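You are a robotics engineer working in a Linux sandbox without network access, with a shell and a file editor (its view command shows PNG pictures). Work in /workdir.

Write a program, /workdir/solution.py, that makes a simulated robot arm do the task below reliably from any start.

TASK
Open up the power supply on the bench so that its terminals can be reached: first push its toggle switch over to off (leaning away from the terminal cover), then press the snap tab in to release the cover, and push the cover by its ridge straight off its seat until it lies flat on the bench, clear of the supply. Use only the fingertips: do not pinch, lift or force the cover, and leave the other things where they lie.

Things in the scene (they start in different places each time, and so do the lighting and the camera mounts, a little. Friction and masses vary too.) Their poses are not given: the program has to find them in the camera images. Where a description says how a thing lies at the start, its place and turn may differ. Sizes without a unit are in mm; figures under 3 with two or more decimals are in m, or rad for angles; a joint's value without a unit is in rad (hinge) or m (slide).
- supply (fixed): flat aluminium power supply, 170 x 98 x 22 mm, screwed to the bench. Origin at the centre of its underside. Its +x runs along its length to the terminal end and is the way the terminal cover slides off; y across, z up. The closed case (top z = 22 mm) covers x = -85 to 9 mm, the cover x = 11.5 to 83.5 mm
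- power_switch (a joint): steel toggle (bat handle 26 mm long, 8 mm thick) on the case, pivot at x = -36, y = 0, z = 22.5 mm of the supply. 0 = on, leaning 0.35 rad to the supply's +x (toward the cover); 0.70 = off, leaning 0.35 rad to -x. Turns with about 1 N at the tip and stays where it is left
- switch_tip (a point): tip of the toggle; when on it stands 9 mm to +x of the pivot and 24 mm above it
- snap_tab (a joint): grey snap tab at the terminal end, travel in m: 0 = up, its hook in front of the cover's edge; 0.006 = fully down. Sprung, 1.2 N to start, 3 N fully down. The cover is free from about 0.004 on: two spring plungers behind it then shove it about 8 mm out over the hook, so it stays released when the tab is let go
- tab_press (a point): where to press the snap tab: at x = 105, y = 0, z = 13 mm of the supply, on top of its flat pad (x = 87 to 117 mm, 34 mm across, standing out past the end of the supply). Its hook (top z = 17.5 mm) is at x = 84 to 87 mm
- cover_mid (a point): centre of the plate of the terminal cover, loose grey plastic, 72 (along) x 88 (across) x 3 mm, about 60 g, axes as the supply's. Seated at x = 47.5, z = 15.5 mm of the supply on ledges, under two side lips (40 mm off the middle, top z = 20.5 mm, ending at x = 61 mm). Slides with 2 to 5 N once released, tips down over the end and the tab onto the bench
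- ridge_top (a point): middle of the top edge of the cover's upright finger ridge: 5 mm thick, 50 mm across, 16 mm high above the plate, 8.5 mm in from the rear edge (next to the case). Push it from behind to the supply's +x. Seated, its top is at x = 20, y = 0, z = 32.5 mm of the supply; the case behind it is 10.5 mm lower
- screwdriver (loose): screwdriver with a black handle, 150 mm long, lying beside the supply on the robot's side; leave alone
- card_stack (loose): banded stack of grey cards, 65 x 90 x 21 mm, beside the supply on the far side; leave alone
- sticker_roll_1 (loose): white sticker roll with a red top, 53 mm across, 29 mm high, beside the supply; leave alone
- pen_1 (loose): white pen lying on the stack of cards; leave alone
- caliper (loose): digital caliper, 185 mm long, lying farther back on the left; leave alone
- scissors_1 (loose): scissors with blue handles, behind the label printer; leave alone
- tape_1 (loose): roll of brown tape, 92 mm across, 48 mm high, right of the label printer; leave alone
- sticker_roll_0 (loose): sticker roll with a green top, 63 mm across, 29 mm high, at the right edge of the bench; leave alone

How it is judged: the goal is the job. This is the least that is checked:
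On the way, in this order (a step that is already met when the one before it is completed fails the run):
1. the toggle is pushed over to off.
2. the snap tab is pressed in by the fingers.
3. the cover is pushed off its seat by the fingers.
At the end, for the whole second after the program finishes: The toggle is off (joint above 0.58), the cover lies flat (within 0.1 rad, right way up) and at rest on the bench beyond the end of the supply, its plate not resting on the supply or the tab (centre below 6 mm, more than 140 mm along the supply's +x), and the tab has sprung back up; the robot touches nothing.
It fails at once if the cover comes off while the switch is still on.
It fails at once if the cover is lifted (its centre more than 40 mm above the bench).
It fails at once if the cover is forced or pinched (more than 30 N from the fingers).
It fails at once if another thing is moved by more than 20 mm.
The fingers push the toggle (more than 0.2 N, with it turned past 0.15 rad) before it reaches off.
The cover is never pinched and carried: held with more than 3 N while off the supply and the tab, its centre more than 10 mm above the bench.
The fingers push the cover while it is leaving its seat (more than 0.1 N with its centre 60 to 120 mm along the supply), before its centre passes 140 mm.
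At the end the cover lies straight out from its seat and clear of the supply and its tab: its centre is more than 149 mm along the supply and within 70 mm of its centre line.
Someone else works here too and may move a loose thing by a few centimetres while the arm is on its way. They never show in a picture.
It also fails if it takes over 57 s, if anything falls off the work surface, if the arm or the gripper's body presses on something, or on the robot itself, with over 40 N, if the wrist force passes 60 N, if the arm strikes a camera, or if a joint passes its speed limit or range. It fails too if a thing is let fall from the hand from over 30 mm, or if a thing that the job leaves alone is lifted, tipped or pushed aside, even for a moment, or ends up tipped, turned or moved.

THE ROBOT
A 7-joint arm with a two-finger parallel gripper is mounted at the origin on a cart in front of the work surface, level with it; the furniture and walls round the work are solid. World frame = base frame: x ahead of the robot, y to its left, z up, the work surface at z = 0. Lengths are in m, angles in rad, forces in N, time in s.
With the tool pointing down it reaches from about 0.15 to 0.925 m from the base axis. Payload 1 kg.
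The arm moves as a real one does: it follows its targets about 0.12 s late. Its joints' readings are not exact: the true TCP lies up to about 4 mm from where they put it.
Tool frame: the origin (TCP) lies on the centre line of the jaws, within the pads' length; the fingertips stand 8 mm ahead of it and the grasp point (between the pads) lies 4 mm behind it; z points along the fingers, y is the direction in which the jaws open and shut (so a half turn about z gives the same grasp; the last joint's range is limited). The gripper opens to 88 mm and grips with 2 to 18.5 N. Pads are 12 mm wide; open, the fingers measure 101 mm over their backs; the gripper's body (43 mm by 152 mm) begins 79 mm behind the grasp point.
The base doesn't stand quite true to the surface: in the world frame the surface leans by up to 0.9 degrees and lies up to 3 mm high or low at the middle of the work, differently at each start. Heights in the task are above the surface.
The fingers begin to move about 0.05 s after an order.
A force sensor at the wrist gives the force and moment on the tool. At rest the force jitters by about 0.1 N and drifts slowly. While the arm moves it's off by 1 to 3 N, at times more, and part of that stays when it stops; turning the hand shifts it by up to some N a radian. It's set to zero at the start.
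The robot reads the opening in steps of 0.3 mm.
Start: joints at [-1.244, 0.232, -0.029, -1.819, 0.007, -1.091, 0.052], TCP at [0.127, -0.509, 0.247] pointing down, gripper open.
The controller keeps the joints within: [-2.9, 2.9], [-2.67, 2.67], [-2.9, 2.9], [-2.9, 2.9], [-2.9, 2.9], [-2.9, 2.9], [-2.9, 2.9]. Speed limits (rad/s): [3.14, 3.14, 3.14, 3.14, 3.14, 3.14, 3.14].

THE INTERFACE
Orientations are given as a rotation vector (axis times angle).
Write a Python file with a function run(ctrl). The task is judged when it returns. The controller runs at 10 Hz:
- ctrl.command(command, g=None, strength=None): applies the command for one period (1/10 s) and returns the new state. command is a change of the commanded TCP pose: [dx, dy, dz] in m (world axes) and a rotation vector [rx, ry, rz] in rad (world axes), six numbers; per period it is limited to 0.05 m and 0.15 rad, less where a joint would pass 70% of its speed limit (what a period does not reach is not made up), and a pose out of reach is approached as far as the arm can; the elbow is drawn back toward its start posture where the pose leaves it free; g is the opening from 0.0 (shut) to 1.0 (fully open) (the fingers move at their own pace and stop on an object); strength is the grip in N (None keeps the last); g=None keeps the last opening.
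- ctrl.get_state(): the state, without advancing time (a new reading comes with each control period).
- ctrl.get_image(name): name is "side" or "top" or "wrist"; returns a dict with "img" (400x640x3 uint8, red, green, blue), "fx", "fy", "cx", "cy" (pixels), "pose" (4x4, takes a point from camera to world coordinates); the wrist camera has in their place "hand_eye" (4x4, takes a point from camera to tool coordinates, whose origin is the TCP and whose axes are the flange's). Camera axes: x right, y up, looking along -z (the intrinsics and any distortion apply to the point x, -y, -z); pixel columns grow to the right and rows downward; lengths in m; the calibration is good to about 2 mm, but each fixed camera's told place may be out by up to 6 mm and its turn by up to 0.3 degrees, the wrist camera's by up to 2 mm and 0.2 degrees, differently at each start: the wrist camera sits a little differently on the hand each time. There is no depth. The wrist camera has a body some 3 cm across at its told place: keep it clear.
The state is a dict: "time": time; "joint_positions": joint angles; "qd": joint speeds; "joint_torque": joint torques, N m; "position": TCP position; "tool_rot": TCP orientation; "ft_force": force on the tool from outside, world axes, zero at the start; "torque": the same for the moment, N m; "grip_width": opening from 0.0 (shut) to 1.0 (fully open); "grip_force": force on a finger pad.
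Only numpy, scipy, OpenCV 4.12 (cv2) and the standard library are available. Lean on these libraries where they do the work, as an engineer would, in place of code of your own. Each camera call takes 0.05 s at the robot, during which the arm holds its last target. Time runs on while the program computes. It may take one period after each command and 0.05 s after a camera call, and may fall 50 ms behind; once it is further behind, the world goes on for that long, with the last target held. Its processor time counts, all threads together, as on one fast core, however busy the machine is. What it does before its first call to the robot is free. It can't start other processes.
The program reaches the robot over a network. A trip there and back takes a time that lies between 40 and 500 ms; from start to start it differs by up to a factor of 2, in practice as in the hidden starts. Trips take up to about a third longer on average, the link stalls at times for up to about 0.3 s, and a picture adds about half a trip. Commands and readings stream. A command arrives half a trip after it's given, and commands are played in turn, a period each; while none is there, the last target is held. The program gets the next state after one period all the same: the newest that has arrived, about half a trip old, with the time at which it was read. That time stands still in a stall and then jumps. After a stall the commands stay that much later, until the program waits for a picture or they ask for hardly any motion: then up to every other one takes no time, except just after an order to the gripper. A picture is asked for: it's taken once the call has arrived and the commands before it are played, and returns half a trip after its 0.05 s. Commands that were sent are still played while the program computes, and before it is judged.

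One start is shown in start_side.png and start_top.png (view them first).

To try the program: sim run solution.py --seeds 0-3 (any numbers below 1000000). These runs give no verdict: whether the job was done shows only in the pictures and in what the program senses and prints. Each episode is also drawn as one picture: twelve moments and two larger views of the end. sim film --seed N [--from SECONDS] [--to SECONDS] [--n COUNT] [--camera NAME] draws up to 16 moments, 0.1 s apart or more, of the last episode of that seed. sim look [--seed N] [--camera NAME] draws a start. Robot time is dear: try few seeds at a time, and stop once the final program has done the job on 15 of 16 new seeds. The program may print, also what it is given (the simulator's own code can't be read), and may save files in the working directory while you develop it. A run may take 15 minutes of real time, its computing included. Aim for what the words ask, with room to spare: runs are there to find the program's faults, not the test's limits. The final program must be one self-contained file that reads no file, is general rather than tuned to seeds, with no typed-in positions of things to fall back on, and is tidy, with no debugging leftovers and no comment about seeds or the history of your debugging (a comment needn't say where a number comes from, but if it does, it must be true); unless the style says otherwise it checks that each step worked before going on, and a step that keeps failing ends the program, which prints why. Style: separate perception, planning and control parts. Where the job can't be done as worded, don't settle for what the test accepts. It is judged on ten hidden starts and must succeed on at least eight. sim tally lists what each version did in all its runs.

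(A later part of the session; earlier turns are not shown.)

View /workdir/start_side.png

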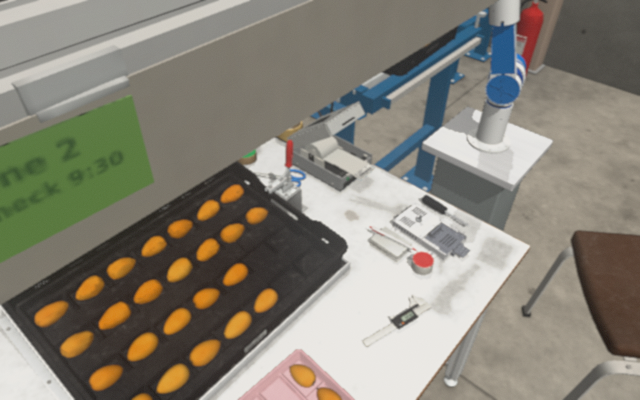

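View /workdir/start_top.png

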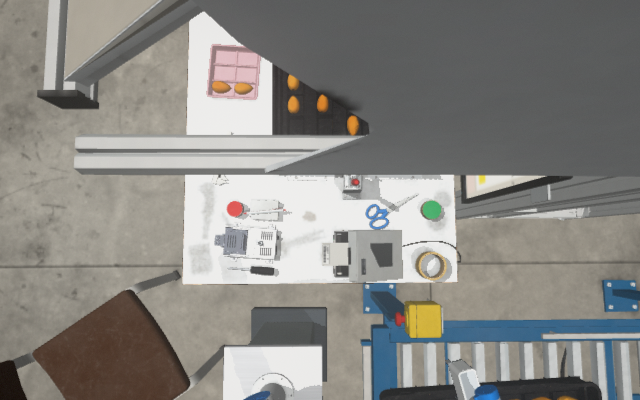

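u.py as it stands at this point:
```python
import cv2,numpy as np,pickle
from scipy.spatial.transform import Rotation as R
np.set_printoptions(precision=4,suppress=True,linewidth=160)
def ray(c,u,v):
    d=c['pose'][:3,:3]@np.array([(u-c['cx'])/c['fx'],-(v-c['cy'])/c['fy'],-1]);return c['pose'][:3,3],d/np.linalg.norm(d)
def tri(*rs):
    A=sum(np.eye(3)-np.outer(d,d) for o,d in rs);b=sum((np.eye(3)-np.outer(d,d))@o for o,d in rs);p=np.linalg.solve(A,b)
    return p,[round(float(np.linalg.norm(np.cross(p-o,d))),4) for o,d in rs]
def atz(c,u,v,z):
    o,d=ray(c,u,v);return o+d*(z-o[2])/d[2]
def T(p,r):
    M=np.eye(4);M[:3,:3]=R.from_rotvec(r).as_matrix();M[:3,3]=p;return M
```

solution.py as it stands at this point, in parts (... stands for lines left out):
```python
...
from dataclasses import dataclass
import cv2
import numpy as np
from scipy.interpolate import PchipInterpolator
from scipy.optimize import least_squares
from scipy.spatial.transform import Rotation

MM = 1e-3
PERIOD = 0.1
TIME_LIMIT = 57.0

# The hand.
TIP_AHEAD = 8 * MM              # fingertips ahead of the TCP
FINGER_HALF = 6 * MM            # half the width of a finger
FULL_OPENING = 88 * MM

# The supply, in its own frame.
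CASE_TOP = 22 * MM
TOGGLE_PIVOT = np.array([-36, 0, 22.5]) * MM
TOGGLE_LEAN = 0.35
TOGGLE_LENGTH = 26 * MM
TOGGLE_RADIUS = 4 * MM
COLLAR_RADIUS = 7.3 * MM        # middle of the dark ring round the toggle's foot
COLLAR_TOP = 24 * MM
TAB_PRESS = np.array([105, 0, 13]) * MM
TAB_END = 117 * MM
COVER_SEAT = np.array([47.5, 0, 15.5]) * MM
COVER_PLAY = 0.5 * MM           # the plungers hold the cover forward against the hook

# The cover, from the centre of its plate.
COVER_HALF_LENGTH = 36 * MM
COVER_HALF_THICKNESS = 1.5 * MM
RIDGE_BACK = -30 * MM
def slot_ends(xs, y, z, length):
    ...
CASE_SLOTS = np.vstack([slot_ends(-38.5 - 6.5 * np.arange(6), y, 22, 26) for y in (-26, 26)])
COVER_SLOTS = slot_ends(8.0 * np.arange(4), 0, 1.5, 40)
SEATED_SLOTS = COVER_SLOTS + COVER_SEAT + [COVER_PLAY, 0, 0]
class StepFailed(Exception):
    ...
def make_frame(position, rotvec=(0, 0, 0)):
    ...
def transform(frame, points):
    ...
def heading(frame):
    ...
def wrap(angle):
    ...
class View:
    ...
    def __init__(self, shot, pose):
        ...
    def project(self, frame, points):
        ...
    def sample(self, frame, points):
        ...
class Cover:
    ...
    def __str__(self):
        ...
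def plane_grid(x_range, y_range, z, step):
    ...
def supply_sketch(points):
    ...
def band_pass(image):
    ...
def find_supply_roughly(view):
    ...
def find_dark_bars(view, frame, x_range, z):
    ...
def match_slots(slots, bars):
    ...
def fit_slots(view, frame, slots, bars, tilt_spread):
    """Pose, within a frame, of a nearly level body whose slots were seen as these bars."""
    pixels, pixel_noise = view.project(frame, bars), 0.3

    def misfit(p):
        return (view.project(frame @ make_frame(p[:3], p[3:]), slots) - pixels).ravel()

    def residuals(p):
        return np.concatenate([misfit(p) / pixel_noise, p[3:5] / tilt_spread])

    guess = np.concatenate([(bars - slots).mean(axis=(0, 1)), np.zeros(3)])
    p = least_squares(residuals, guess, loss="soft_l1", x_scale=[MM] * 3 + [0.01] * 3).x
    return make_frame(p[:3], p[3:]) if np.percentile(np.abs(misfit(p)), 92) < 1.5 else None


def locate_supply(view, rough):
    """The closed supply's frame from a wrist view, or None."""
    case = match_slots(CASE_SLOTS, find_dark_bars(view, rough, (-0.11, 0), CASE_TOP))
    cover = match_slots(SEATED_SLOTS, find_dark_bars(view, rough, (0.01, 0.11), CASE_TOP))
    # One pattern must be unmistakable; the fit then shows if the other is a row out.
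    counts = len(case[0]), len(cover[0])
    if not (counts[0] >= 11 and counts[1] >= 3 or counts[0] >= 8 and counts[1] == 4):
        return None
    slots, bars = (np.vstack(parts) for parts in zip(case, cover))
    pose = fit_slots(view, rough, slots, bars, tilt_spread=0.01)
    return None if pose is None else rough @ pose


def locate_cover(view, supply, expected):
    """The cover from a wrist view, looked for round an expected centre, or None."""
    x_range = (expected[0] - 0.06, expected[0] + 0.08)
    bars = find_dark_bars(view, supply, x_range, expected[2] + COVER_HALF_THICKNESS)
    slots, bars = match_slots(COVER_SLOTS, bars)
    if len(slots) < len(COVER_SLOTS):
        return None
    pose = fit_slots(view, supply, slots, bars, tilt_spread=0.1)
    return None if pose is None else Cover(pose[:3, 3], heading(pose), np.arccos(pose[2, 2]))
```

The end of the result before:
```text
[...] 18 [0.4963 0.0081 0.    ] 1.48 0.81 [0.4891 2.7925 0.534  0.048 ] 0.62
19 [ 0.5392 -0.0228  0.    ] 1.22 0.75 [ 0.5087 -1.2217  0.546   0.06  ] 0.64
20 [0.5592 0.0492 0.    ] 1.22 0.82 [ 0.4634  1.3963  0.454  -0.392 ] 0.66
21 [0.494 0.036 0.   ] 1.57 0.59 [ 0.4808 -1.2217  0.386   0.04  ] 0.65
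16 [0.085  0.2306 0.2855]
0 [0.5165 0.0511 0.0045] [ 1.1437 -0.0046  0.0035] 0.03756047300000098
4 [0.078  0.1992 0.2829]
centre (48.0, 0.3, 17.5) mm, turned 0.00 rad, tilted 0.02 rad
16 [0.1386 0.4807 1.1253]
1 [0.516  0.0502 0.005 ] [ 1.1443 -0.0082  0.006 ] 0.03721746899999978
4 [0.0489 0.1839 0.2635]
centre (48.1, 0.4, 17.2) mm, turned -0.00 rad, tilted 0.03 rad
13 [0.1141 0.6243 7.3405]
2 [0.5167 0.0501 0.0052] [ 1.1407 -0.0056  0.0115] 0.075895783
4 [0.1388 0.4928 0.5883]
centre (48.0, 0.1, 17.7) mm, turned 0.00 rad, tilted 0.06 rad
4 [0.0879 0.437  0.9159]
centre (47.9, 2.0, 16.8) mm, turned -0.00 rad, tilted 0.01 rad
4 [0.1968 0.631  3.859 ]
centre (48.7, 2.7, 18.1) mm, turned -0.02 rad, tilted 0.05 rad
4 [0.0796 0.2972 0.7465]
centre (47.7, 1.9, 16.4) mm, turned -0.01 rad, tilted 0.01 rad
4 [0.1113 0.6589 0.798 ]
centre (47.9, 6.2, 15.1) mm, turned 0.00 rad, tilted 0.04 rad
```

```bash
cd /workdir; cat >> solution.py <<'E'


def camera_side_error(shot):
    """How far along tool y the shut fingers' black pads appear from where they really are."""
    y, z = np.meshgrid(np.arange(-10, 10.01, 0.1), np.arange(-15, 3))
    front = np.stack([np.full_like(y, FINGER_HALF), y * MM, z * MM], axis=-1)
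    profile = View(shot, shot["hand_eye"]).sample(np.eye(4), front).mean(axis=0)
    stripe = np.concatenate([np.ones(10), -np.ones(10), np.zeros(27), -np.ones(10), np.ones(10)])
    response = np.correlate(np.log(profile + 1), stripe, mode="valid")
    return y[0, response.argmax() + len(stripe) // 2] * MM


def toggle_leans_off(view, supply):
    """Seen from above, whether the handle hides the rear of its dark collar and not the front."""
    def brightness(bearing):
        a = bearing + np.linspace(-0.25, 0.25, 7)[None]
        arc = np.stack([TOGGLE_PIVOT[0] + COLLAR_RADIUS * np.cos(a), COLLAR_RADIUS * np.sin(a),
                        np.full_like(a, COLLAR_TOP)], axis=-1)
        return np.median(view.sample(supply, arc))
    print([brightness(b) for b in (0, 1.57, 3.14, -1.57)])
    return True


# ----------------------------------------------------------------------------- planning
# A pose is (x, y, z, yaw) of the fingertips, pointing down. The hand works with its x along
# the supply's, so the camera is ahead of the fingers and the jaws open along the ridge.
# Points are in the supply's frame.

TRANSIT_HEIGHT = 0.32           # clears the furniture between the start and the bench
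TRANSIT_RADIUS = 0.42
HOVER = 62 * MM                 # clears the toggle, the highest part of the supply
SURVEY_POINTS = np.array([[15, 0, 150], [30, 25, 180], [0, -25, 200]]) * MM
PUSH_OPENING = 24 * MM / FULL_OPENING   # two spread fingertips keep the cover straight
COVER_GOAL = TAB_END + COVER_HALF_LENGTH + 10 * MM


def pose_at(supply, point):
    return np.append(transform(supply, point), heading(supply))


def plan_transit(start, goal):
    """Rise, swing round the base at a small radius, and come down on the goal."""
    bearings = np.linspace(np.arctan2(start[1], start[0]), np.arctan2(goal[1], goal[0]), 5)
    yaws = np.linspace(start[3], goal[3], 7)[1:-1]
    swing = [[TRANSIT_RADIUS * np.cos(b), TRANSIT_RADIUS * np.sin(b), TRANSIT_HEIGHT, yaw]
             for b, yaw in zip(bearings, yaws)]
    return swing + [goal]


def plan_toggle_stroke():
    """Fingertip points just in front of the toggle when on, and against it when fully off."""
    rise = 17 * MM
    start = TOGGLE_LENGTH * np.sin(TOGGLE_LEAN) + TOGGLE_RADIUS + 8 * MM
    stop = TOGGLE_RADIUS / np.cos(TOGGLE_LEAN) - rise * np.tan(TOGGLE_LEAN)
    return [TOGGLE_PIVOT + [x + FINGER_HALF, 0, rise] for x in (start, stop)]


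def behind_ridge(cover_x, y, z):
    """The fingertip point that touches the ridge when the cover's centre is at cover_x."""
    return np.array([cover_x + RIDGE_BACK - FINGER_HALF, y, z])


def plan_cover_stroke(cover):
    """Fingertip points of the next push on the ridge, and where it should leave the cover."""
    x, y, _ = cover.centre
    if lies_flat(cover):
        # On the bench the ridge stands only a little higher than the tab.
        end = COVER_GOAL
        stations = np.array([x - 10 * MM, end])
        heights = np.full(2, TAB_PRESS[2] + 1.5 * MM)
    else:
        # Stay above the case and the plate, then follow the ridge down as the cover tips.
        end = TAB_END + COVER_HALF_LENGTH + 5 * MM
        stations = np.linspace(x - 8 * MM, end, 12)
        heights = np.interp(stations, [130 * MM, 152 * MM], [27 * MM, 21 * MM])
    points = [behind_ridge(s, y, z) for s, z in zip(stations, heights)]
    return points, np.array([end, y, COVER_HALF_THICKNESS])


def hovering(point):
    return np.array([point[0], point[1], HOVER])


def cover_view_points(centre):
    """Fingertip points from which the cover's slots are seen clear of the fingers."""
    return hovering(centre) + np.array([[-15, 0, 0], [-30, 15, 25], [-5, -15, 45]]) * MM


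def is_released(cover):
    return cover.centre[0] > COVER_SEAT[0] + 4 * MM


def lies_flat(cover):
    return cover.tilt < 0.09 and cover.centre[2] < 5 * MM


def is_clear(cover):
    return lies_flat(cover) and cover.centre[0] > COVER_GOAL - 5 * MM


# ------------------------------------------------------------------------------ control

class Arm:
    """Fingertip motion with the hand pointing down, watched by the wrist force."""

    TURN_SPEED = 1.2
    ACCELERATION = 0.6
    FORCE_LIMIT = 20.0

    def __init__(self, ctrl):
        self.ctrl = ctrl
        self.state = ctrl.get_state()
        self.target = np.append(self.tip, heading(self.tool))
        self.opening = 1.0
        self.force_zero = self.state["ft_force"]
        self.camera_correction = np.eye(4)

    @property
    def tool(self):
        return make_frame(self.state["position"], self.state["tool_rot"])

    @property
    def tip(self):
        return transform(self.tool, [0, 0, TIP_AHEAD])

    @property
    def force(self):
        return self.state["ft_force"] - self.force_zero

    def step(self, pose):
        """Command one period; says whether a fresh reading came back."""
        dx, dy, dz, turn = pose - self.target
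        before = self.state["time"]
        self.state = self.ctrl.command([dx, dy, dz, 0, 0, turn], g=self.opening)
        self.target = np.array(pose)
        return self.state["time"] > before

    def step_watched(self, pose):
        """Command one period, then hold still for as long as the link is stalled."""
        while not self.step(pose):
            pass

    def move(self, poses, speed=0.2, guarded=False):
        """Go smoothly through poses. A guarded move gives up if it meets too much force."""
        poses = np.vstack([self.target, poses])
        legs = np.diff(poses, axis=0)
        seconds = np.maximum(np.linalg.norm(legs[:, :3], axis=1) / speed,
                             np.abs(legs[:, 3]) / self.TURN_SPEED) + 1e-6
        path = PchipInterpolator(np.append(0, np.cumsum(seconds)), poses)
        ramp = max(speed / self.ACCELERATION, 2 * PERIOD)
        pace = np.convolve(*(np.ones(int(np.ceil(t / PERIOD))) for t in (seconds.sum(), ramp)))
        for pose in path(np.cumsum(pace) / pace.sum() * seconds.sum()):
            if not guarded:
                self.step(pose)
                continue
            self.step_watched(pose)
            if np.linalg.norm(self.force) > self.FORCE_LIMIT:
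                raise StepFailed(f"the fingers met {np.linalg.norm(self.force):.0f} N")

    def settle(self):
        """Wait until the arm has caught up with its target and stands still."""
        for _ in range(15):
            self.step(self.target)
            arrived = np.linalg.norm(self.tip - self.target[:3]) < 1 * MM
            if arrived and np.abs(self.state["qd"]).max() < 0.02:
                return

    def zero_force(self):
        self.settle()
        readings = []
        for _ in range(3):
            self.step(self.target)
            readings.append(self.state["ft_force"])
        self.force_zero = np.mean(readings, axis=0)

    def probe(self, goal, speed, force):
        """Creep toward a pose until a force resists; the fingertip's place then, or None."""
        way = (goal - self.target)[:3]
        distance = np.linalg.norm(way)
        creep = np.linspace(self.target, goal, int(distance / speed / PERIOD) + 2)[1:]
        for pose in list(creep) + [goal] * 4:
            self.step_watched(pose)
            if -self.force @ way / distance > force:
                return self.tip
        return None

    def calibrate_camera(self):
        """With the fingers shut, line the wrist camera up with them sideways."""
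        error = camera_side_error(self.ctrl.get_image("wrist"))
        print("side", error)
        self.camera_correction = make_frame([0, -error, 0])

    def look(self):
        self.settle()
        shot = self.ctrl.get_image("wrist")
        self.state = self.ctrl.get_state()
        return View(shot, self.tool @ self.camera_correction @ shot["hand_eye"])


# ------------------------------------------------------------------------------ the job

def survey(arm):
    """Find the supply, bring the hand over it, and return its frame."""
    for _ in range(3):
        shot = arm.ctrl.get_image("top")
        rough = find_supply_roughly(View(shot, shot["pose"]))
        if rough is not None:
            break
    else:
        raise StepFailed("the top camera does not show the supply")
    arm.opening = 0.0
    arm.move(plan_transit(arm.target, pose_at(rough, SURVEY_POINTS[0])), speed=0.35)
    arm.calibrate_camera()
    for point in SURVEY_POINTS:
        arm.move(pose_at(rough, point))
        supply = locate_supply(arm.look(), rough)
        if supply is not None:
            return supply
    raise StepFailed("the wrist camera cannot make out the supply's vent slots")


def find_cover(arm, supply, expected):
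    for point in cover_view_points(expected):
        arm.move(pose_at(supply, point))
        cover = locate_cover(arm.look(), supply, expected)
        if cover is not None:
            print(cover)
            return cover
    raise StepFailed("the wrist camera cannot find the cover")


def come_down(arm, supply, point):
    """From hover height, bring the fingertips over a point and straight down to it."""
    arm.move(pose_at(supply, hovering(point)))
    arm.move(pose_at(supply, point), speed=0.06, guarded=True)


def rise(arm, supply, back_off=0.0):
    """Take the fingertips up to hover height, first easing them off along the supply's x."""
    point = transform(np.linalg.inv(supply), arm.target[:3]) + [back_off, 0, 0]
    arm.move([pose_at(supply, point), pose_at(supply, hovering(point))], speed=0.08)


def switch_off(arm, supply):
    start, stop = plan_toggle_stroke()
    leeway = np.array([6 * MM, 0, 0])
    for _ in range(2):
        come_down(arm, supply, start)
        arm.zero_force()
        felt = arm.probe(pose_at(supply, stop + leeway), speed=0.015, force=5.0)
        if felt is None:
            felt = arm.probe(pose_at(supply, stop - leeway), speed=0.005, force=5.0)
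        rise(arm, supply, back_off=6 * MM)
        print("stop", (transform(np.linalg.inv(supply), felt) - stop) / MM)
        at_stop = felt is not None and np.linalg.norm(felt - transform(supply, stop)) < leeway[0]
        arm.move(pose_at(supply, [-0.085, 0, 0.09]))
        if toggle_leans_off(arm.look(), supply) and at_stop:
            return
    raise StepFailed("the toggle does not go over to off")


def release_cover(arm, supply):
    for _ in range(2):
        come_down(arm, supply, TAB_PRESS + [0, 0, 6 * MM])
        arm.zero_force()
        felt = arm.probe(pose_at(supply, TAB_PRESS - [0, 0, 11 * MM]), speed=0.005, force=4.0)
        print("tab", (transform(np.linalg.inv(supply), felt) - TAB_PRESS) / MM)
        rise(arm, supply)
        cover = find_cover(arm, supply, COVER_SEAT)
        if is_released(cover):
            return cover
    raise StepFailed("pressing the snap tab does not release the cover")


def slide_cover_off(arm, supply, cover):
    arm.opening = PUSH_OPENING
    for _ in range(3):
        points, expected = plan_cover_stroke(cover)
        come_down(arm, supply, points[0])
        arm.move([pose_at(supply, p) for p in points[1:]], speed=0.03, guarded=True)
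        arm.settle()
        rise(arm, supply, back_off=-4 * MM)
        cover = find_cover(arm, supply, expected)
        if is_clear(cover):
            return cover
    raise StepFailed(f"the cover does not come to lie flat and clear: {cover}")


def run(ctrl):
    cv2.setNumThreads(1)
    arm = Arm(ctrl)
    try:
        supply = survey(arm)
        switch_off(arm, supply)
        cover = release_cover(arm, supply)
        cover = slide_cover_off(arm, supply, cover)
        print(f"Done: the toggle is off and the cover lies on the bench, {cover}")
    except StepFailed as failure:
        print(f"Stopped: {failure}")
        arm.move(arm.target + [0, 0, 0.05, 0], speed=0.08)
E
cat > hook.py <<'E'

import pickle as _pk, os as _os
_run=run;_survey=survey;_L={'s':[],'im':[]}
def survey(arm):
    f=_survey(arm);_L['supply']=f;_L['corr']=arm.camera_correction
    print('supply',f[:3,3].round(4),Rotation.from_matrix(f[:3,:3]).as_euler('ZYX').round(4));return f
class _C:
    def __init__(s,c): s.c=c
    def get_state(s): return s.c.get_state()
    def command(s,c,**k):
        st=s.c.command(c,**k);_L['s'].append((np.array(c),st));return st
    def get_image(s,n):
        i=s.c.get_image(n);_L['im'].append(dict(i,state=s.c.get_state(),name=n));return i
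def run(ctrl):
    c=_C(ctrl)
    try: _run(c);c.get_image('side')
    finally:
        n='d/log_%d.pkl'%(abs(_L['im'][0]['pose'][0,3])*1e6);_pk.dump(_L,open(n,'wb'));print(n)
E
cat solution.py hook.py > dev.py; sim run dev.py --seeds 0
```

```text
seed 0: ran (39.81 s, 0.7 s of it while the program computed)
  peaks (forces smoothed over 0.04 s; joint_speed as a share of its limit): {'wrist_N': 10.87, 'joint_speed': 0.26}
  printed:
    side 0.0021999999999999568
    supply [0.5135 0.0525 0.005 ] [ 1.1419 -0.0079  0.0133]
    stop [-0.802569    0.10923598  0.02441991]
    [np.float32(132.26074), np.float32(169.51953), np.float32(74.46875), np.float32(133.02734)]
    tab [-0.11010086 -0.11676483 -6.44599452]
    centre (54.6, -0.4, 16.8) mm, turned -0.01 rad, tilted 0.05 rad
    centre (154.8, -0.0, 2.2) mm, turned 0.01 rad, tilted 0.05 rad
    centre (160.5, 0.2, 1.9) mm, turned -0.00 rad, tilted 0.02 rad
    Done: the toggle is off and the cover lies on the bench, centre (160.5, 0.2, 1.9) mm, turned -0.00 rad, tilted 0.02 rad
    d/log_521654.pkl
seed 0 drawn, picture: /workdir/pics/film_3_0.png
1 run
```

```bash
cd /workdir; cat > lg.py <<'E'
from u import *
import sys
L=pickle.load(open(sys.argv[1],'rb'));S=L['supply'];Si=np.linalg.inv(S)
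a,b=map(float,sys.argv[2:4])
p=L['im'][0]['state']['position']-[0,0,.008]
for c,s in L['s']:
    p=p+c[:3];q=(Si[:3,:3]@(s['position']-[0,0,.008])+Si[:3,3])*1e3
    if a<s['time']<b and q[2]<50: print('%.2f'%s['time'],((Si[:3,:3]@p+Si[:3,3])*1e3).round(1)[::2],q.round(1),(Si[:3,:3]@s['ft_force']).round(1))
c=[i['img'][:,:,::-1] for i in L['im']]
while len(c)%3:c.append(c[0]*0)
cv2.imwrite('d/m.png',np.vstack([np.hstack(c[i:i+3]) for i in range(0,len(c),3)]))
E
python3 lg.py d/log_521654.pkl 0 60
```

View /workdir/d/m.png

```text
11.78 [-9.1 39.5] [-9.1 -0.1 46. ] [-2.7 -0.2  0.1]
11.88 [-9.1 39.5] [-9.3  0.2 41.5] [-2.8  0.3 -0.4]
11.98 [-9.1 39.5] [-9.3  0.2 39.7] [-2.3  0.   0. ]
12.07 [-9.1 39.5] [-9.3  0.1 39.6] [-2.2  0.2 -0. ]
12.19 [-9.1 39.5] [-9.3  0.1 39.6] [-2.4  0.2 -0. ]
12.27 [-9.1 39.5] [-9.3  0.1 39.6] [-2.6  0.2  0. ]
12.38 [-10.5  39.5] [-9.3  0.2 39.6] [-2.3  0.3 -0.2]
12.47 [-11.9  39.5] [-9.4  0.3 39.4] [-2.3  0.4  0.2]
12.57 [-13.3  39.5] [-9.7  0.2 39.4] [-2.2  0.2  0.1]
12.68 [-14.7  39.5] [-10.1   0.   39.4] [-2.4  0.2 -0. ]
12.78 [-16.1  39.5] [-11.5   0.3  38.9] [-2.2  0.4 -0.2]
12.87 [-17.5  39.5] [-13.1   0.5  38.6] [-2.4  0.3  0.1]
12.99 [-18.9  39.5] [-15.2   0.3  38.9] [-2.6  0.1  0.2]
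13.08 [-20.3  39.5] [-16.6   0.1  39.2] [-2.2 -0.1  0.2]
13.17 [-21.7  39.5] [-17.9   0.1  39.4] [-2.3  0.4  0.3]
13.28 [-23.2  39.5] [-18.9   0.   39.5] [-1.4  0.6  0.3]
13.38 [-24.6  39.5] [-19.7  -0.   39.7] [-0.8  0.8  1.2]
13.49 [-26.   39.5] [-21.4  -0.2  39.9] [-0.8  1.1  1.4]
13.55 [-26.   39.5] [-22.5  -0.3  39.9] [-0.7  0.7  1.5]
13.68 [-26.   39.5] [-24.8  -0.4  39.8] [-1.1  0.   1.4]
13.78 [-26.   39.5] [-26.1  -0.4  39.7] [-1.4 -0.1  1.2]
13.88 [-26.   39.5] [-26.4  -0.4  39.6] [-1.4 -0.3  0.9]
13.99 [-26.4  39.5] [-26.5  -0.4  39.7] [-1.4 -0.1  1.3]
14.09 [-26.9  39.5] [-26.6  -0.4  39.7] [-1.3  0.2  1.2]
14.18 [-27.4  39.5] [-26.8  -0.4  39.6] [-1.2 -0.2  1.2]
14.29 [-27.9  39.5] [-27.2  -0.3  39.6] [-1.1 -0.2  1.1]
14.36 [-28.4  39.5] [-27.3  -0.3  39.5] [-1.4 -0.3  1. ]
14.47 [-28.8  39.5] [-27.7  -0.2  39.5] [-1.3 -0.6  1. ]
14.58 [-29.3  39.5] [-28.   -0.2  39.5] [-1.2 -1.   0.1]
14.69 [-29.8  39.5] [-28.4  -0.   39.5] [-1.4 -1.   0.2]
14.77 [-30.3  39.5] [-28.6   0.1  39.5] [-1.2 -1.2  0.3]
14.88 [-30.8  39.5] [-29.2   0.1  39.5] [-1.6 -1.1 -0. ]
14.98 [-31.2  39.5] [-29.8   0.1  39.5] [-1.3 -0.9  0.1]
15.08 [-31.7  39.5] [-30.4   0.1  39.5] [-1.2 -0.8  0.2]
15.17 [-32.2  39.5] [-30.9   0.1  39.5] [-1.3 -0.8  0.1]
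15.29 [-32.7  39.5] [-31.6   0.1  39.5] [-1.2 -0.9 -0.2]
15.38 [-33.2  39.5] [-32.    0.1  39.4] [-1.5 -1.1 -0.3]
15.49 [-33.6  39.5] [-32.5   0.1  39.4] [-1.  -1.  -0.6]
15.59 [-34.1  39.5] [-32.5   0.1  39.4] [-0.6 -1.  -0.8]
15.66 [-34.6  39.5] [-32.6   0.1  39.5] [-0.  -1.3 -1.3]
15.78 [-35.1  39.5] [-32.6   0.1  39.5] [ 0.9 -1.2 -1.7]
15.88 [-35.6  39.5] [-32.7   0.1  39.5] [ 1.7 -1.3 -1.9]
15.95 [-36.   39.5] [-32.8   0.1  39.5] [ 2.7 -1.3 -2.4]
16.08 [-31.5  39.5] [-32.8   0.1  39.5] [ 3.3 -1.4 -2.9]
16.17 [-30.   40.7] [-32.8   0.1  39.6] [ 3.9 -1.4 -3. ]
16.27 [-30.   46.4] [-32.7   0.2  39.6] [ 1.8 -2.1 -2.6]
16.39 [-30.  56.] [-32.7   0.4  40.2] [-0.2 -1.3 -1.6]
16.48 [-30.  62.] [-33.    1.1  42.4] [-1.  -0.5 -1.3]
16.59 [-33.5  63.8] [-33.7   1.4  49.9] [-2.9  0.6 -0.4]
19.75 [105.   32.4] [105.4  -0.6  49.3] [-2.7  0.6  0.2]
19.85 [105.   27.1] [105.2  -0.2  43.6] [-2.8  0.5 -0.4]
19.94 [105.   21.7] [105.3   0.   38.5] [-2.7  0.4 -0. ]
20.04 [105.  19.] [105.4   0.2  33.1] [-2.7  0.5  0.1]
20.15 [105.  19.] [105.5   0.4  27.3] [-2.8 -0.1  0.4]
20.24 [105.  19.] [105.4   0.4  22.7] [-2.7  0.5 -0. ]
20.35 [105.  19.] [104.9   0.4  19.5] [-2.5  0.3 -0.1]
20.44 [105.  19.] [104.9   0.2  19. ] [-2.3  0.2  0.1]
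20.55 [105.  19.] [104.9   0.1  19.1] [-2.5  0.2 -0. ]
20.63 [105.  19.] [104.9   0.   19.1] [-2.5  0.1 -0. ]
20.75 [105.  19.] [104.9   0.1  19.1] [-2.4  0.1  0.1]
20.85 [105.   18.5] [104.8   0.1  19.1] [-2.5  0.2  0.2]
20.93 [105.  18.] [104.8   0.1  19.1] [-2.4  0.1 -0.1]
21.04 [105.   17.6] [104.8   0.1  19. ] [-2.5  0.3  0.1]
21.13 [105.   17.1] [104.8   0.1  18.6] [-2.3  0.2  0. ]
21.22 [105.   16.6] [104.9   0.   18.2] [-2.4 -0.1  0.3]
21.34 [105.   16.1] [104.9  -0.1  17.6] [-2.4  0.2  0.2]
21.43 [105.   15.6] [105.   -0.1  17.3] [-2.4  0.3  0.1]
21.55 [105.   15.1] [105.1  -0.2  16.7] [-2.2  0.7  0.1]
21.66 [105.   14.6] [105.   -0.1  16.2] [-2.2  0.4 -0.1]
21.76 [105.   14.2] [104.9  -0.   15.6] [-2.1  0.4  0.2]
21.85 [105.   13.7] [104.9  -0.   15.2] [-2.2  0.   0.3]
21.94 [105.   13.2] [104.9  -0.   14.7] [-2.1  0.3  0.3]
22.06 [105.   12.7] [104.9  -0.   14.2] [-2.2  0.3  0.2]
22.14 [105.   12.2] [104.9  -0.   13.8] [-2.2  0.2  0.1]
22.15 [105.   11.7] [104.9  -0.   13.7] [-2.3  0.5 -0.1]
22.35 [105.   11.2] [104.9  -0.   12.8] [-2.   0.6  1.6]
22.44 [105.   10.8] [104.9  -0.   12.7] [-2.4  0.8  1.9]
22.54 [105.   10.3] [104.9  -0.   12.4] [-2.7  0.8  2. ]
22.64 [105.    9.8] [104.9  -0.   11.9] [-2.8  1.   2.2]
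22.74 [105.    9.3] [104.9  -0.   11.3] [-2.8  0.9  2.5]
22.84 [105.    8.8] [104.9  -0.1  10.8] [-2.5  0.8  2.4]
22.96 [105.    8.3] [104.9  -0.1  10.2] [-2.6  1.3  2.6]
23.04 [105.    7.8] [104.9  -0.1   9.8] [-2.7  0.9  2.9]
23.14 [105.    7.4] [104.9  -0.1   9.3] [-2.6  0.9  2.2]
23.24 [105.    6.9] [104.9  -0.1   8.7] [-2.8  0.9  2.5]
23.32 [105.    6.4] [104.9  -0.1   8.4] [-2.6  0.8  2.5]
23.44 [105.    5.9] [104.9  -0.1   7.8] [-2.5  1.   2.6]
23.55 [105.    5.4] [104.9  -0.1   7.3] [-2.6  0.8  2.9]
23.62 [105.    4.9] [104.9  -0.1   7. ] [-2.8  0.8  2.9]
23.76 [105.    4.4] [104.9  -0.1   6.6] [-3.1  1.4  5.5]
23.81 [105.    4.7] [104.9  -0.1   6.5] [-3.3  1.9  6.4]
23.96 [105.    6.5] [104.9  -0.2   6.3] [-3.6  2.6  9.1]
24.05 [105.   10.1] [104.9  -0.2   6.2] [-4.   3.2 10.5]
24.06 [105.   15.5] [104.9  -0.2   6.2] [-4.1  3.3 10.5]
24.06 [105.   22.7] [104.9  -0.2   6.2] [-4.1  3.3 10.5]
24.33 [105.   31.7] [104.8   0.    8. ] [-1.7 -0.8  2.5]
24.44 [105.   42.4] [104.8   0.1   9.2] [-1.8 -0.9  1.8]
24.50 [105.  55.] [104.3   0.7  10.9] [-2.4 -0.3  0.1]
24.64 [105.  62.] [103.7   1.7  19.1] [-1.9  0.5 -0.2]
24.74 [100.5  62. ] [104.3   1.   28.3] [-3.3  0.7 -0. ]
24.85 [91.4 62. ] [104.5   0.4  40.1] [-2.3 -0.  -0.5]
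27.52 [10.6 29.9] [ 9.8 -0.7 46.4] [-2.   0.   0.2]
27.61 [10.6 27. ] [ 9.5 -0.8 41.4] [-2.2  0.3  0.4]
27.73 [12.1 27. ] [ 9.8 -0.7 34.1] [-2.5  0.3 -0.1]
27.83 [15. 27.] [10.  -0.4 29.3] [-2.2  0.7 -0. ]
27.93 [18. 27.] [10.3 -0.4 27.2] [-2.7  0.5  0.1]
28.04 [20.9 27. ] [11.4  0.1 26.5] [-2.6  0.2  0.4]
28.13 [23.9 27. ] [14.5 -0.3 26.7] [-2.   0.4  0.1]
28.24 [26.8 27. ] [18.3 -0.4 26.9] [-2.7  0.5 -0.3]
28.33 [29.8 27. ] [21.  -0.4 27. ] [-3.5  0.4  0.5]
28.40 [32.7 27. ] [22.7 -0.4 26.9] [-4.   0.4  1.2]
28.42 [35.7 27. ] [23.1 -0.4 26.9] [-4.   0.8  1.3]
28.42 [38.6 27. ] [23.1 -0.4 26.9] [-4.   0.8  1.3]
28.73 [38.6 27. ] [32.1 -0.5 27. ] [-3.4  0.4  0.7]
28.83 [41.6 27. ] [32.8 -0.4 27. ] [-3.9  0.1  0.3]
28.91 [44.5 27. ] [34.2 -0.4 27. ] [-3.8  0.4  0.5]
29.02 [47.5 27. ] [37.6 -0.4 27. ] [-3.3  0.1  1. ]
29.12 [50.4 27. ] [40.7 -0.4 27. ] [-3.4 -0.1  0.7]
29.20 [53.4 27. ] [43.2 -0.4 27.1] [-4.   0.1  0.8]
29.33 [56.3 27. ] [47.2 -0.5 27.1] [-3.3  0.2  1.3]
29.44 [59.2 27. ] [50.5 -0.5 27.2] [-3.1  0.3  1.1]
29.51 [62.2 27. ] [52.6 -0.5 27.1] [-2.6  0.7  0.4]
29.63 [65.1 27. ] [56.2 -0.4 27.1] [-3.   0.5  0.1]
29.73 [68.1 27. ] [58.7 -0.4 27.1] [-2.9  0.5  0.6]
29.83 [71. 27.] [61.8 -0.4 27. ] [-2.5  0.3  0.3]
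29.93 [74. 27.] [65.2 -0.2 26.9] [-2.1  0.3 -0. ]
30.02 [76.9 27. ] [67.5 -0.2 26.9] [-2.5  0.3 -0.2]
30.12 [79.9 27. ] [70.5 -0.3 26.9] [-2.5  0.5  0.4]
30.15 [82.8 27. ] [71.2 -0.3 26.9] [-2.8  0.5  0.3]
30.32 [85.8 27. ] [76.3 -0.4 27. ] [-2.6  0.3 -0.1]
30.43 [88.7 27. ] [79.1 -0.4 27. ] [-2.9 -0.  -0.1]
30.54 [91.7 27. ] [81.  -0.4 27. ] [-2.7  0.2  0.2]
30.63 [94.6 26.7] [83.5 -0.4 27. ] [-3.   0.6 -0.2]
30.73 [97.5 26. ] [86.3 -0.4 27. ] [-2.5  0.8  0. ]
30.84 [100.3  25.2] [89.8 -0.5 27.1] [-2.4  0.2  0.2]
30.93 [103.2  24.5] [92.5 -0.5 27. ] [-2.7  0.3  0.5]
31.02 [106.   23.7] [95.2 -0.5 26.6] [-2.4  0.2 -0.3]
31.14 [108.9  22.8] [98.5 -0.4 25.7] [-2.4  0.4  0.2]
31.20 [111.7  22.2] [100.1  -0.4  25.3] [-2.4  0.3  0.2]
31.32 [114.6  21.7] [103.4  -0.4  24.3] [-2.4  0.  -0.1]
31.43 [117.6  21.3] [106.5  -0.4  23.5] [-2.9  0.3  0.1]
31.52 [120.5  21.1] [109.3  -0.4  22.7] [-2.6  0.3  0.2]
31.64 [122.  21.] [112.7  -0.4  22. ] [-2.4  0.6  0.1]
31.73 [122.  21.] [115.3  -0.4  21.6] [-2.1  0.4  0.4]
31.82 [122.  21.] [117.8  -0.4  21.3] [-2.2 -0.   0.2]
31.82 [122.  21.] [117.8  -0.4  21.3] [-2.2 -0.   0.2]
32.03 [122.  21.] [121.9  -0.4  21. ] [-2.2  0.3  0.2]
32.13 [118.  21.] [122.   -0.4  21.1] [-2.3  0.3  0.1]
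32.21 [117.8  22.4] [122.   -0.4  21.1] [-2.4  0.2  0.2]
32.33 [117.7  26.6] [120.9  -0.4  20.7] [-2.5  0.2 -0.3]
32.42 [117.7  33.5] [119.3   0.   20.8] [-2.4  0.5  0.1]
32.53 [117.8  43.1] [118.3   0.1  24.2] [-2.2  0.2 -0.2]
32.63 [117.9  55.1] [117.3   0.7  29.4] [-2.6 -0.2  0.1]
32.72 [118.  62.] [117.2   0.7  35.4] [-2.1 -0.1  0.4]
32.81 [121.1  62. ] [117.6   0.4  44.6] [-2.5  0.2  0.2]
34.89 [108.7  29.4] [108.7  -0.3  50. ] [-1.6  0.8  0.3]
34.98 [108.7  23.4] [108.5  -0.1  44.1] [-2.8  0.3 -0.4]
35.09 [108.7  17.5] [108.4  -0.2  37.5] [-2.6 -0.5  0.1]
35.19 [108.7  14.5] [108.3  -0.3  31.6] [-2.4  0.1  0.4]
35.29 [110.1  14.5] [108.2  -0.3  25.7] [-2.7  1.   0.7]
35.40 [112.7  14.5] [108.   -0.4  19.5] [-2.4  0.3 -0.2]
35.49 [115.3  14.5] [107.9  -0.3  15.9] [-2.8  0.2  0. ]
35.59 [117.9  14.5] [108.3   0.   14.3] [-2.6  0.1  0.1]
35.67 [120.5  14.5] [109.1   0.   14. ] [-2.6  0.3  0.2]
35.78 [123.1  14.5] [112.7  -0.3  14.3] [-2.2  0.  -0.1]
35.88 [125.7  14.5] [115.6  -0.3  14.5] [-2.6  0.5 -0. ]
35.98 [127.   14.5] [118.8  -0.2  14.5] [-2.4  0.1  0.4]
36.09 [127.   14.5] [121.7  -0.1  14.5] [-2.5  0.3  0.2]
36.17 [127.   14.5] [123.9  -0.1  14.5] [-2.8  0.4  0.1]
36.27 [127.   14.5] [126.   -0.   14.5] [-2.6  0.3  0.3]
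36.37 [127.   14.5] [126.7  -0.   14.5] [-2.7  0.3  0.1]
36.50 [123.   14.5] [126.8   0.   14.5] [-2.5  0.3  0.1]
36.59 [122.8  15.6] [126.8   0.   14.5] [-2.5  0.3  0.1]
36.67 [122.7  19.1] [126.5  -0.1  14.3] [-2.3  0.2 -0.1]
36.77 [122.6  24.9] [124.4   0.4  14.3] [-2.2  0.5  0.1]
36.88 [122.7  32.8] [123.6   0.4  16.7] [-2.2  0.4 -0. ]
36.99 [122.8  43. ] [122.7   1.   21.6] [-2.2 -0.2  0.1]
37.09 [122.9  55.2] [122.3   1.3  28.6] [-2.6 -0.2  0.1]
37.20 [123.  62.] [122.7   0.8  39. ] [-3.1 -0.3 -0.1]
```

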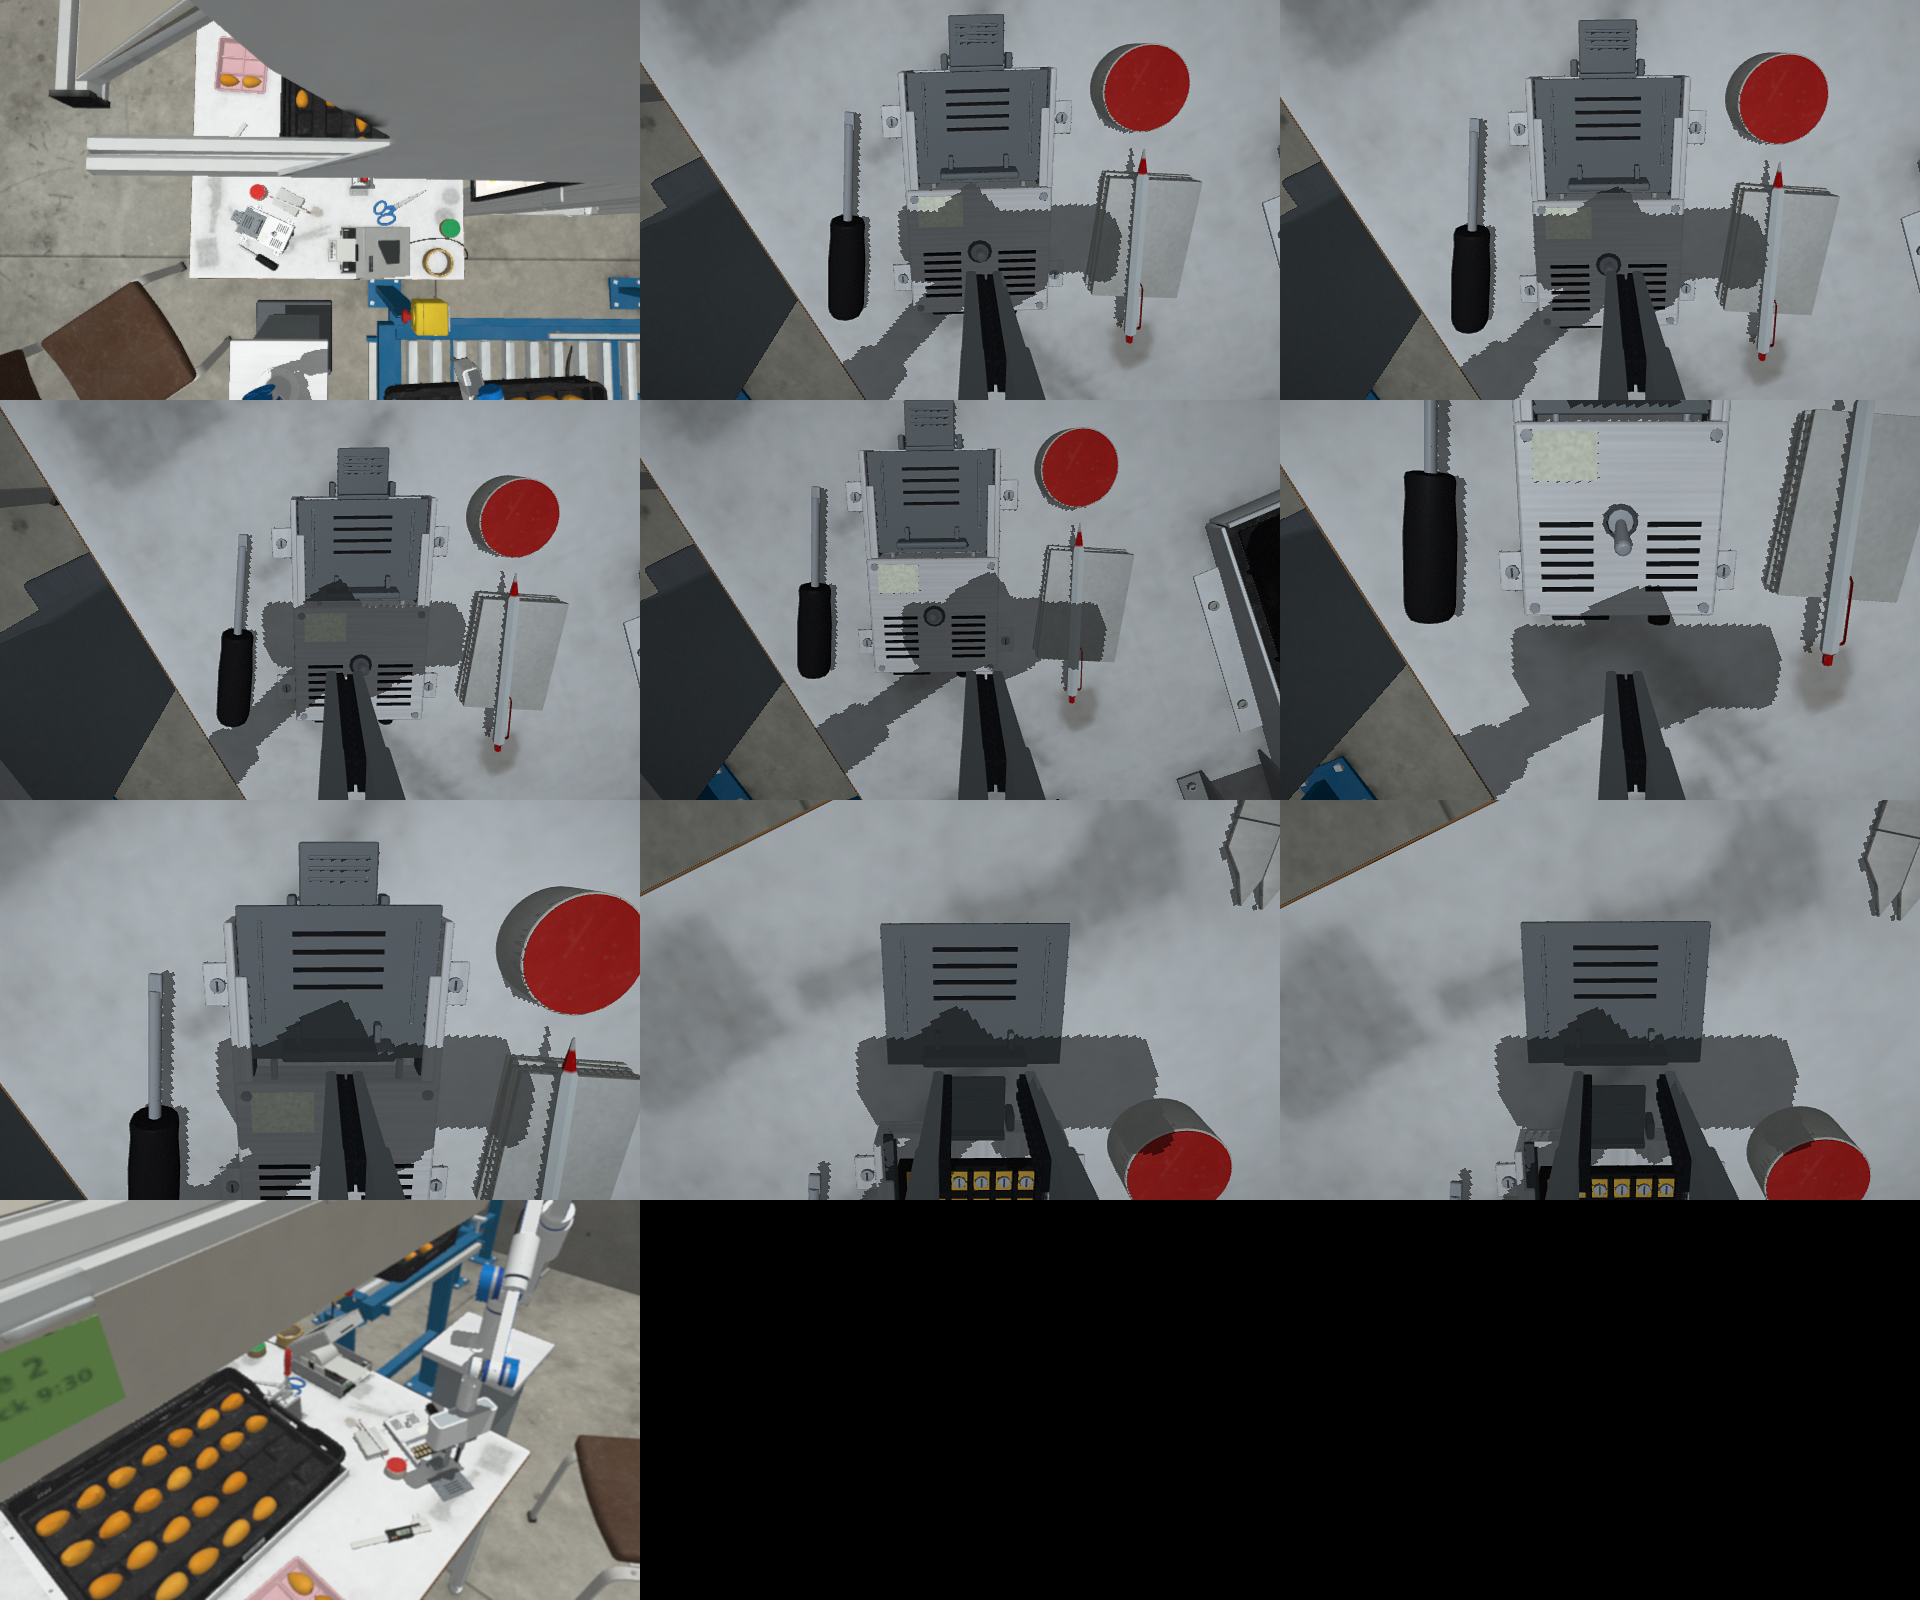

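```bash
cd /workdir; python3 - <<'E'
import re
s=open('solution.py').read()
def rep(a,b):
    global s
    assert a in s,a
    s=s.replace(a,b)
def cut(a,b,new):
    global s
    i=s.index(a);j=s.index(b,i);s=s[:i]+new+s[j:]
rep("TIME_LIMIT = 57.0\n","")
cut("COLLAR_RADIUS =","TAB_PRESS =","")
rep("TAB_END = 117 * MM\n","TAB_TRAVEL = 6 * MM\nTAB_END = 117 * MM\n")
cut("def wrap(","# ------","")
cut("def camera_side_error","# ------",'''def camera_side_error(shot):
    """How far along tool y the shut fingers' black pads appear from where they really are."""
    y, z = np.meshgrid(np.linspace(-8, 8, 161) * MM, np.arange(-18, 0) * MM)
    front = np.stack([np.full_like(y, FINGER_HALF), y, z], axis=-1)
    profile = View(shot, shot["hand_eye"]).sample(np.eye(4), front).mean(axis=0)
    darkest = np.argsort(profile)[:55]          # the two pads together are 5.5 mm thick
    return np.median(y[0, darkest])


''')
rep("[[15, 0, 150], [30, 25, 180], [0, -25, 200]]","[[-15, 0, 170], [-5, 30, 200], [0, -30, 220]]")
rep('''    """Pose, within a frame, of a nearly level body whose slots were seen as these bars."""''','''    """Pose, within a frame, of a body whose slots were seen as these bars, or None.

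    tilt_spread is how far from level the body is expected to be, about x and about y.
    """''')
rep("tilt_spread=0.01)","tilt_spread=(0.01, 0.01))")
rep("tilt_spread=0.1)","tilt_spread=(0.03, 0.1))")
rep("cover.tilt < 0.09","cover.tilt < 0.1")
rep("COVER_GOAL - 5 * MM","COVER_GOAL - 6 * MM")
rep("FORCE_LIMIT = 20.0","FORCE_LIMIT = 13.0")
rep('''        print("side", error)\n''',"")
rep("            print(cover)\n","")
cut("def plan_cover_stroke","def hovering",'''def plan_cover_stroke(cover, extra):
    """Fingertip points of the next push on the ridge, and where it should leave the cover."""
    x, y, _ = cover.centre
    if lies_flat(cover):
        # On the bench the ridge stands only a little higher than the tab.
        end = COVER_GOAL
        stations = np.array([x - 10 * MM, end + extra])
        heights = np.full(2, TAB_PRESS[2] + 1.5 * MM)
    else:
        # Stay above the case and the plate, then follow the ridge down as the cover tips.
        end = TAB_END + COVER_HALF_LENGTH + 7 * MM
        stations = np.linspace(x - 8 * MM, end + extra, 12)
        heights = np.interp(stations, [132 * MM, 154 * MM], [27 * MM, 21.5 * MM])
    points = [behind_ridge(s, y, z) for s, z in zip(stations, heights)]
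    return points, np.array([end, y, COVER_HALF_THICKNESS])


''')
cut("def switch_off","def run(",'''def switch_off(arm, supply):
    """Push the toggle until its end stop is felt where the off position should be."""
    start, stop = plan_toggle_stroke()
    for _ in range(2):
        come_down(arm, supply, start)
        arm.zero_force()
        felt = arm.probe(pose_at(supply, stop + [4 * MM, 0, 0]), speed=0.015)
        if felt is None:
            felt = arm.probe(pose_at(supply, stop - [10 * MM, 0, 0]), speed=0.005)
        rise(arm, supply, back_off=8 * MM)
        miss = np.inf if felt is None else np.linalg.norm(felt - transform(supply, stop))
        if miss < TOUCH_TOLERANCE:
            print(f"Toggle off: end stop felt {miss / MM:.1f} mm from where it was expected")
            return
    raise StepFailed("the toggle's end stop is not felt at the off position")


def release_cover(arm, supply):
    """Press the tab home. Returns the freed cover and how much higher the tab felt than it looked."""
    home = TAB_PRESS - [0, 0, TAB_TRAVEL]
    for _ in range(2):
        come_down(arm, supply, TAB_PRESS + [0, 0, 4 * MM])
        arm.zero_force()
        felt = arm.probe(pose_at(supply, home - [0, 0, 8 * MM]), speed=0.004)
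        rise(arm, supply)
        if felt is None:
            continue
        height_error = felt[2] - transform(supply, home)[2]
        cover = find_cover(arm, supply, COVER_SEAT)
        if is_released(cover):
            print(f"Cover released: {cover}; tab felt {height_error / MM:+.1f} mm from its seen height")
            return cover, height_error
    raise StepFailed("pressing the snap tab does not release the cover")


def slide_cover_off(arm, supply, cover, height_error):
    """Push the ridge, look, and push again until the cover lies flat and clear of the tab."""
    touched = supply @ make_frame([0, 0, height_error])
    arm.opening = PUSH_OPENING
    for extra in (0, 0, 3 * MM, 6 * MM):        # two pushes are usual; later ones go farther
        points, expected = plan_cover_stroke(cover, extra)
        come_down(arm, touched, points[0])
        arm.move([pose_at(touched, p) for p in points[1:]], speed=0.03, guarded=True)
        arm.settle()
        rise(arm, touched, back_off=-4 * MM)
        cover = find_cover(arm, supply, expected)
        print(f"Cover pushed: {cover}")
        if is_clear(cover):
            return
    raise StepFailed("the cover does not come to lie flat and clear of the tab")


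''')
cut("        cover = release_cover(arm, supply)","    except",'''        cover, height_error = release_cover(arm, supply)
        slide_cover_off(arm, supply, cover, height_error)
        print("Done: the supply is off and its cover lies on the bench")
''')
rep("COVER_GOAL = ","TOUCH_TOLERANCE = 6 * MM        # how far a thing may be felt from where it was seen\nCOVER_GOAL = ")
rep("def probe(self, goal, speed, force):","def probe(self, goal, speed):")
rep("until a force resists;","until a stop is felt;")
rep("distance > force:","distance > self.STOP_FORCE:")
rep("    FORCE_LIMIT","    STOP_FORCE = 5.0            # more than it takes to turn the toggle or to press the tab\n    FORCE_LIMIT")
open('solution.py','w').write(s)
h=open('hook.py').read()
h=h.replace("_L['supply']=f;","_L['supply']=f;_A.append(arm);print('corr',arm.camera_correction[1,3]);").replace("_run=run;","_A=[];_run=run;")
h=h.replace("_run(c);c.get_image('side')","_run(c);print(c.get_state()['time']);a=_A[0];a.move(pose_at(_L['supply'],[-.085,0,.09]));a.look()")
open('hook.py','w').write(h)
from u import *
exec(s)
L=pickle.load(open('d/log_521654.pkl','rb'));shot=L['im'][1]
print(camera_side_error(shot))
y, z = np.meshgrid(np.linspace(-8, 8, 33) * MM, np.arange(-18, 0) * MM)
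print(View(shot, shot["hand_eye"]).sample(np.eye(4), np.stack([np.full_like(y, FINGER_HALF), y, z], axis=-1)).mean(axis=0).round())
E
cat solution.py hook.py > dev.py; for s in 2 9 11 20; do sim run dev.py --seeds $s; done
```

```text
0.002200000000000001
[54. 54. 54. 54. 56. 80. 78. 63. 57. 57. 57. 57. 57. 57. 58. 23. 12. 13. 13. 14. 17. 27. 18. 13. 13. 12. 26. 58. 58. 57. 57. 57. 62.]
seed 2: ran (36.76 s, 0.68 s of it while the program computed)
  peaks (forces smoothed over 0.04 s; joint_speed as a share of its limit): {'wrist_N': 8.51, 'joint_speed': 0.28}
  printed:
    corr -0.0017000000000000012
    supply [0.5466 0.0441 0.0013] [ 1.209  -0.0127 -0.0045]
    Toggle off: end stop felt 0.8 mm from where it was expected
    Cover released: centre (55.1, 0.4, 16.3) mm, turned 0.00 rad, tilted 0.01 rad; tab felt -0.1 mm from its seen height
    Cover pushed: centre (155.4, 1.3, 2.3) mm, turned -0.01 rad, tilted 0.02 rad
    Cover pushed: centre (159.9, 1.2, 1.9) mm, turned 0.00 rad, tilted 0.01 rad
    Done: the supply is off and its cover lies on the bench
    33.4167
    d/log_503662.pkl
seed 2 drawn, picture: /workdir/pics/film_4_2.png
1 run
seed 9: ran (36.73 s, 0.59 s of it while the program computed)
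  peaks (forces smoothed over 0.04 s; joint_speed as a share of its limit): {'wrist_N': 10.08, 'joint_speed': 0.3}
  printed:
    corr -0.0024000000000000002
    supply [ 4.906e-01  7.780e-02 -4.000e-04] [1.4487 0.0016 0.0034]
    Toggle off: end stop felt 2.2 mm from where it was expected
    Cover released: centre (54.9, 0.6, 16.4) mm, turned -0.00 rad, tilted 0.01 rad; tab felt -1.0 mm from its seen height
    Cover pushed: centre (155.9, 1.0, 1.3) mm, turned 0.00 rad, tilted 0.03 rad
    Cover pushed: centre (161.4, 1.2, 0.9) mm, turned 0.00 rad, tilted 0.04 rad
    Done: the supply is off and its cover lies on the bench
    33.2333
    d/log_509314.pkl
seed 9 drawn, picture: /workdir/pics/film_5_9.png
1 run
seed 11: ran (36.13 s, 0.59 s of it while the program computed)
  peaks (forces smoothed over 0.04 s; joint_speed as a share of its limit): {'wrist_N': 8.11, 'joint_speed': 0.27}
  printed:
    corr -0.0021000000000000016
    supply [ 0.5362  0.0474 -0.0046] [ 1.1541e+00 -8.0000e-04 -1.0200e-02]
    Toggle off: end stop felt 0.7 mm from where it was expected
    Cover released: centre (55.5, 1.0, 16.3) mm, turned -0.00 rad, tilted 0.00 rad; tab felt +0.2 mm from its seen height
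    Cover pushed: centre (155.4, 1.5, 1.3) mm, turned 0.00 rad, tilted 0.02 rad
    Cover pushed: centre (159.5, 1.6, 1.2) mm, turned 0.00 rad, tilted 0.02 rad
    Done: the supply is off and its cover lies on the bench
    32.6167
    d/log_490643.pkl
seed 11 drawn, picture: /workdir/pics/film_6_11.png
1 run
seed 20: ran (36.93 s, 0.84 s of it while the program computed)
  peaks (forces smoothed over 0.04 s; joint_speed as a share of its limit): {'wrist_N': 9.45, 'joint_speed': 0.31}
  printed:
    corr -0.0018000000000000008
    supply [ 0.4892  0.0095 -0.0015] [ 1.5771  0.0202 -0.0041]
    Toggle off: end stop felt 1.9 mm from where it was expected
    Cover released: centre (55.5, 0.8, 17.9) mm, turned 0.01 rad, tilted 0.03 rad; tab felt +0.8 mm from its seen height
    Cover pushed: centre (156.8, 1.4, 4.7) mm, turned -0.01 rad, tilted 0.02 rad
    Cover pushed: centre (162.0, 1.0, 4.4) mm, turned 0.00 rad, tilted 0.02 rad
    Done: the supply is off and its cover lies on the bench
    33.1
    d/log_515309.pkl
seed 20 drawn, picture: /workdir/pics/film_7_20.png
1 run
```

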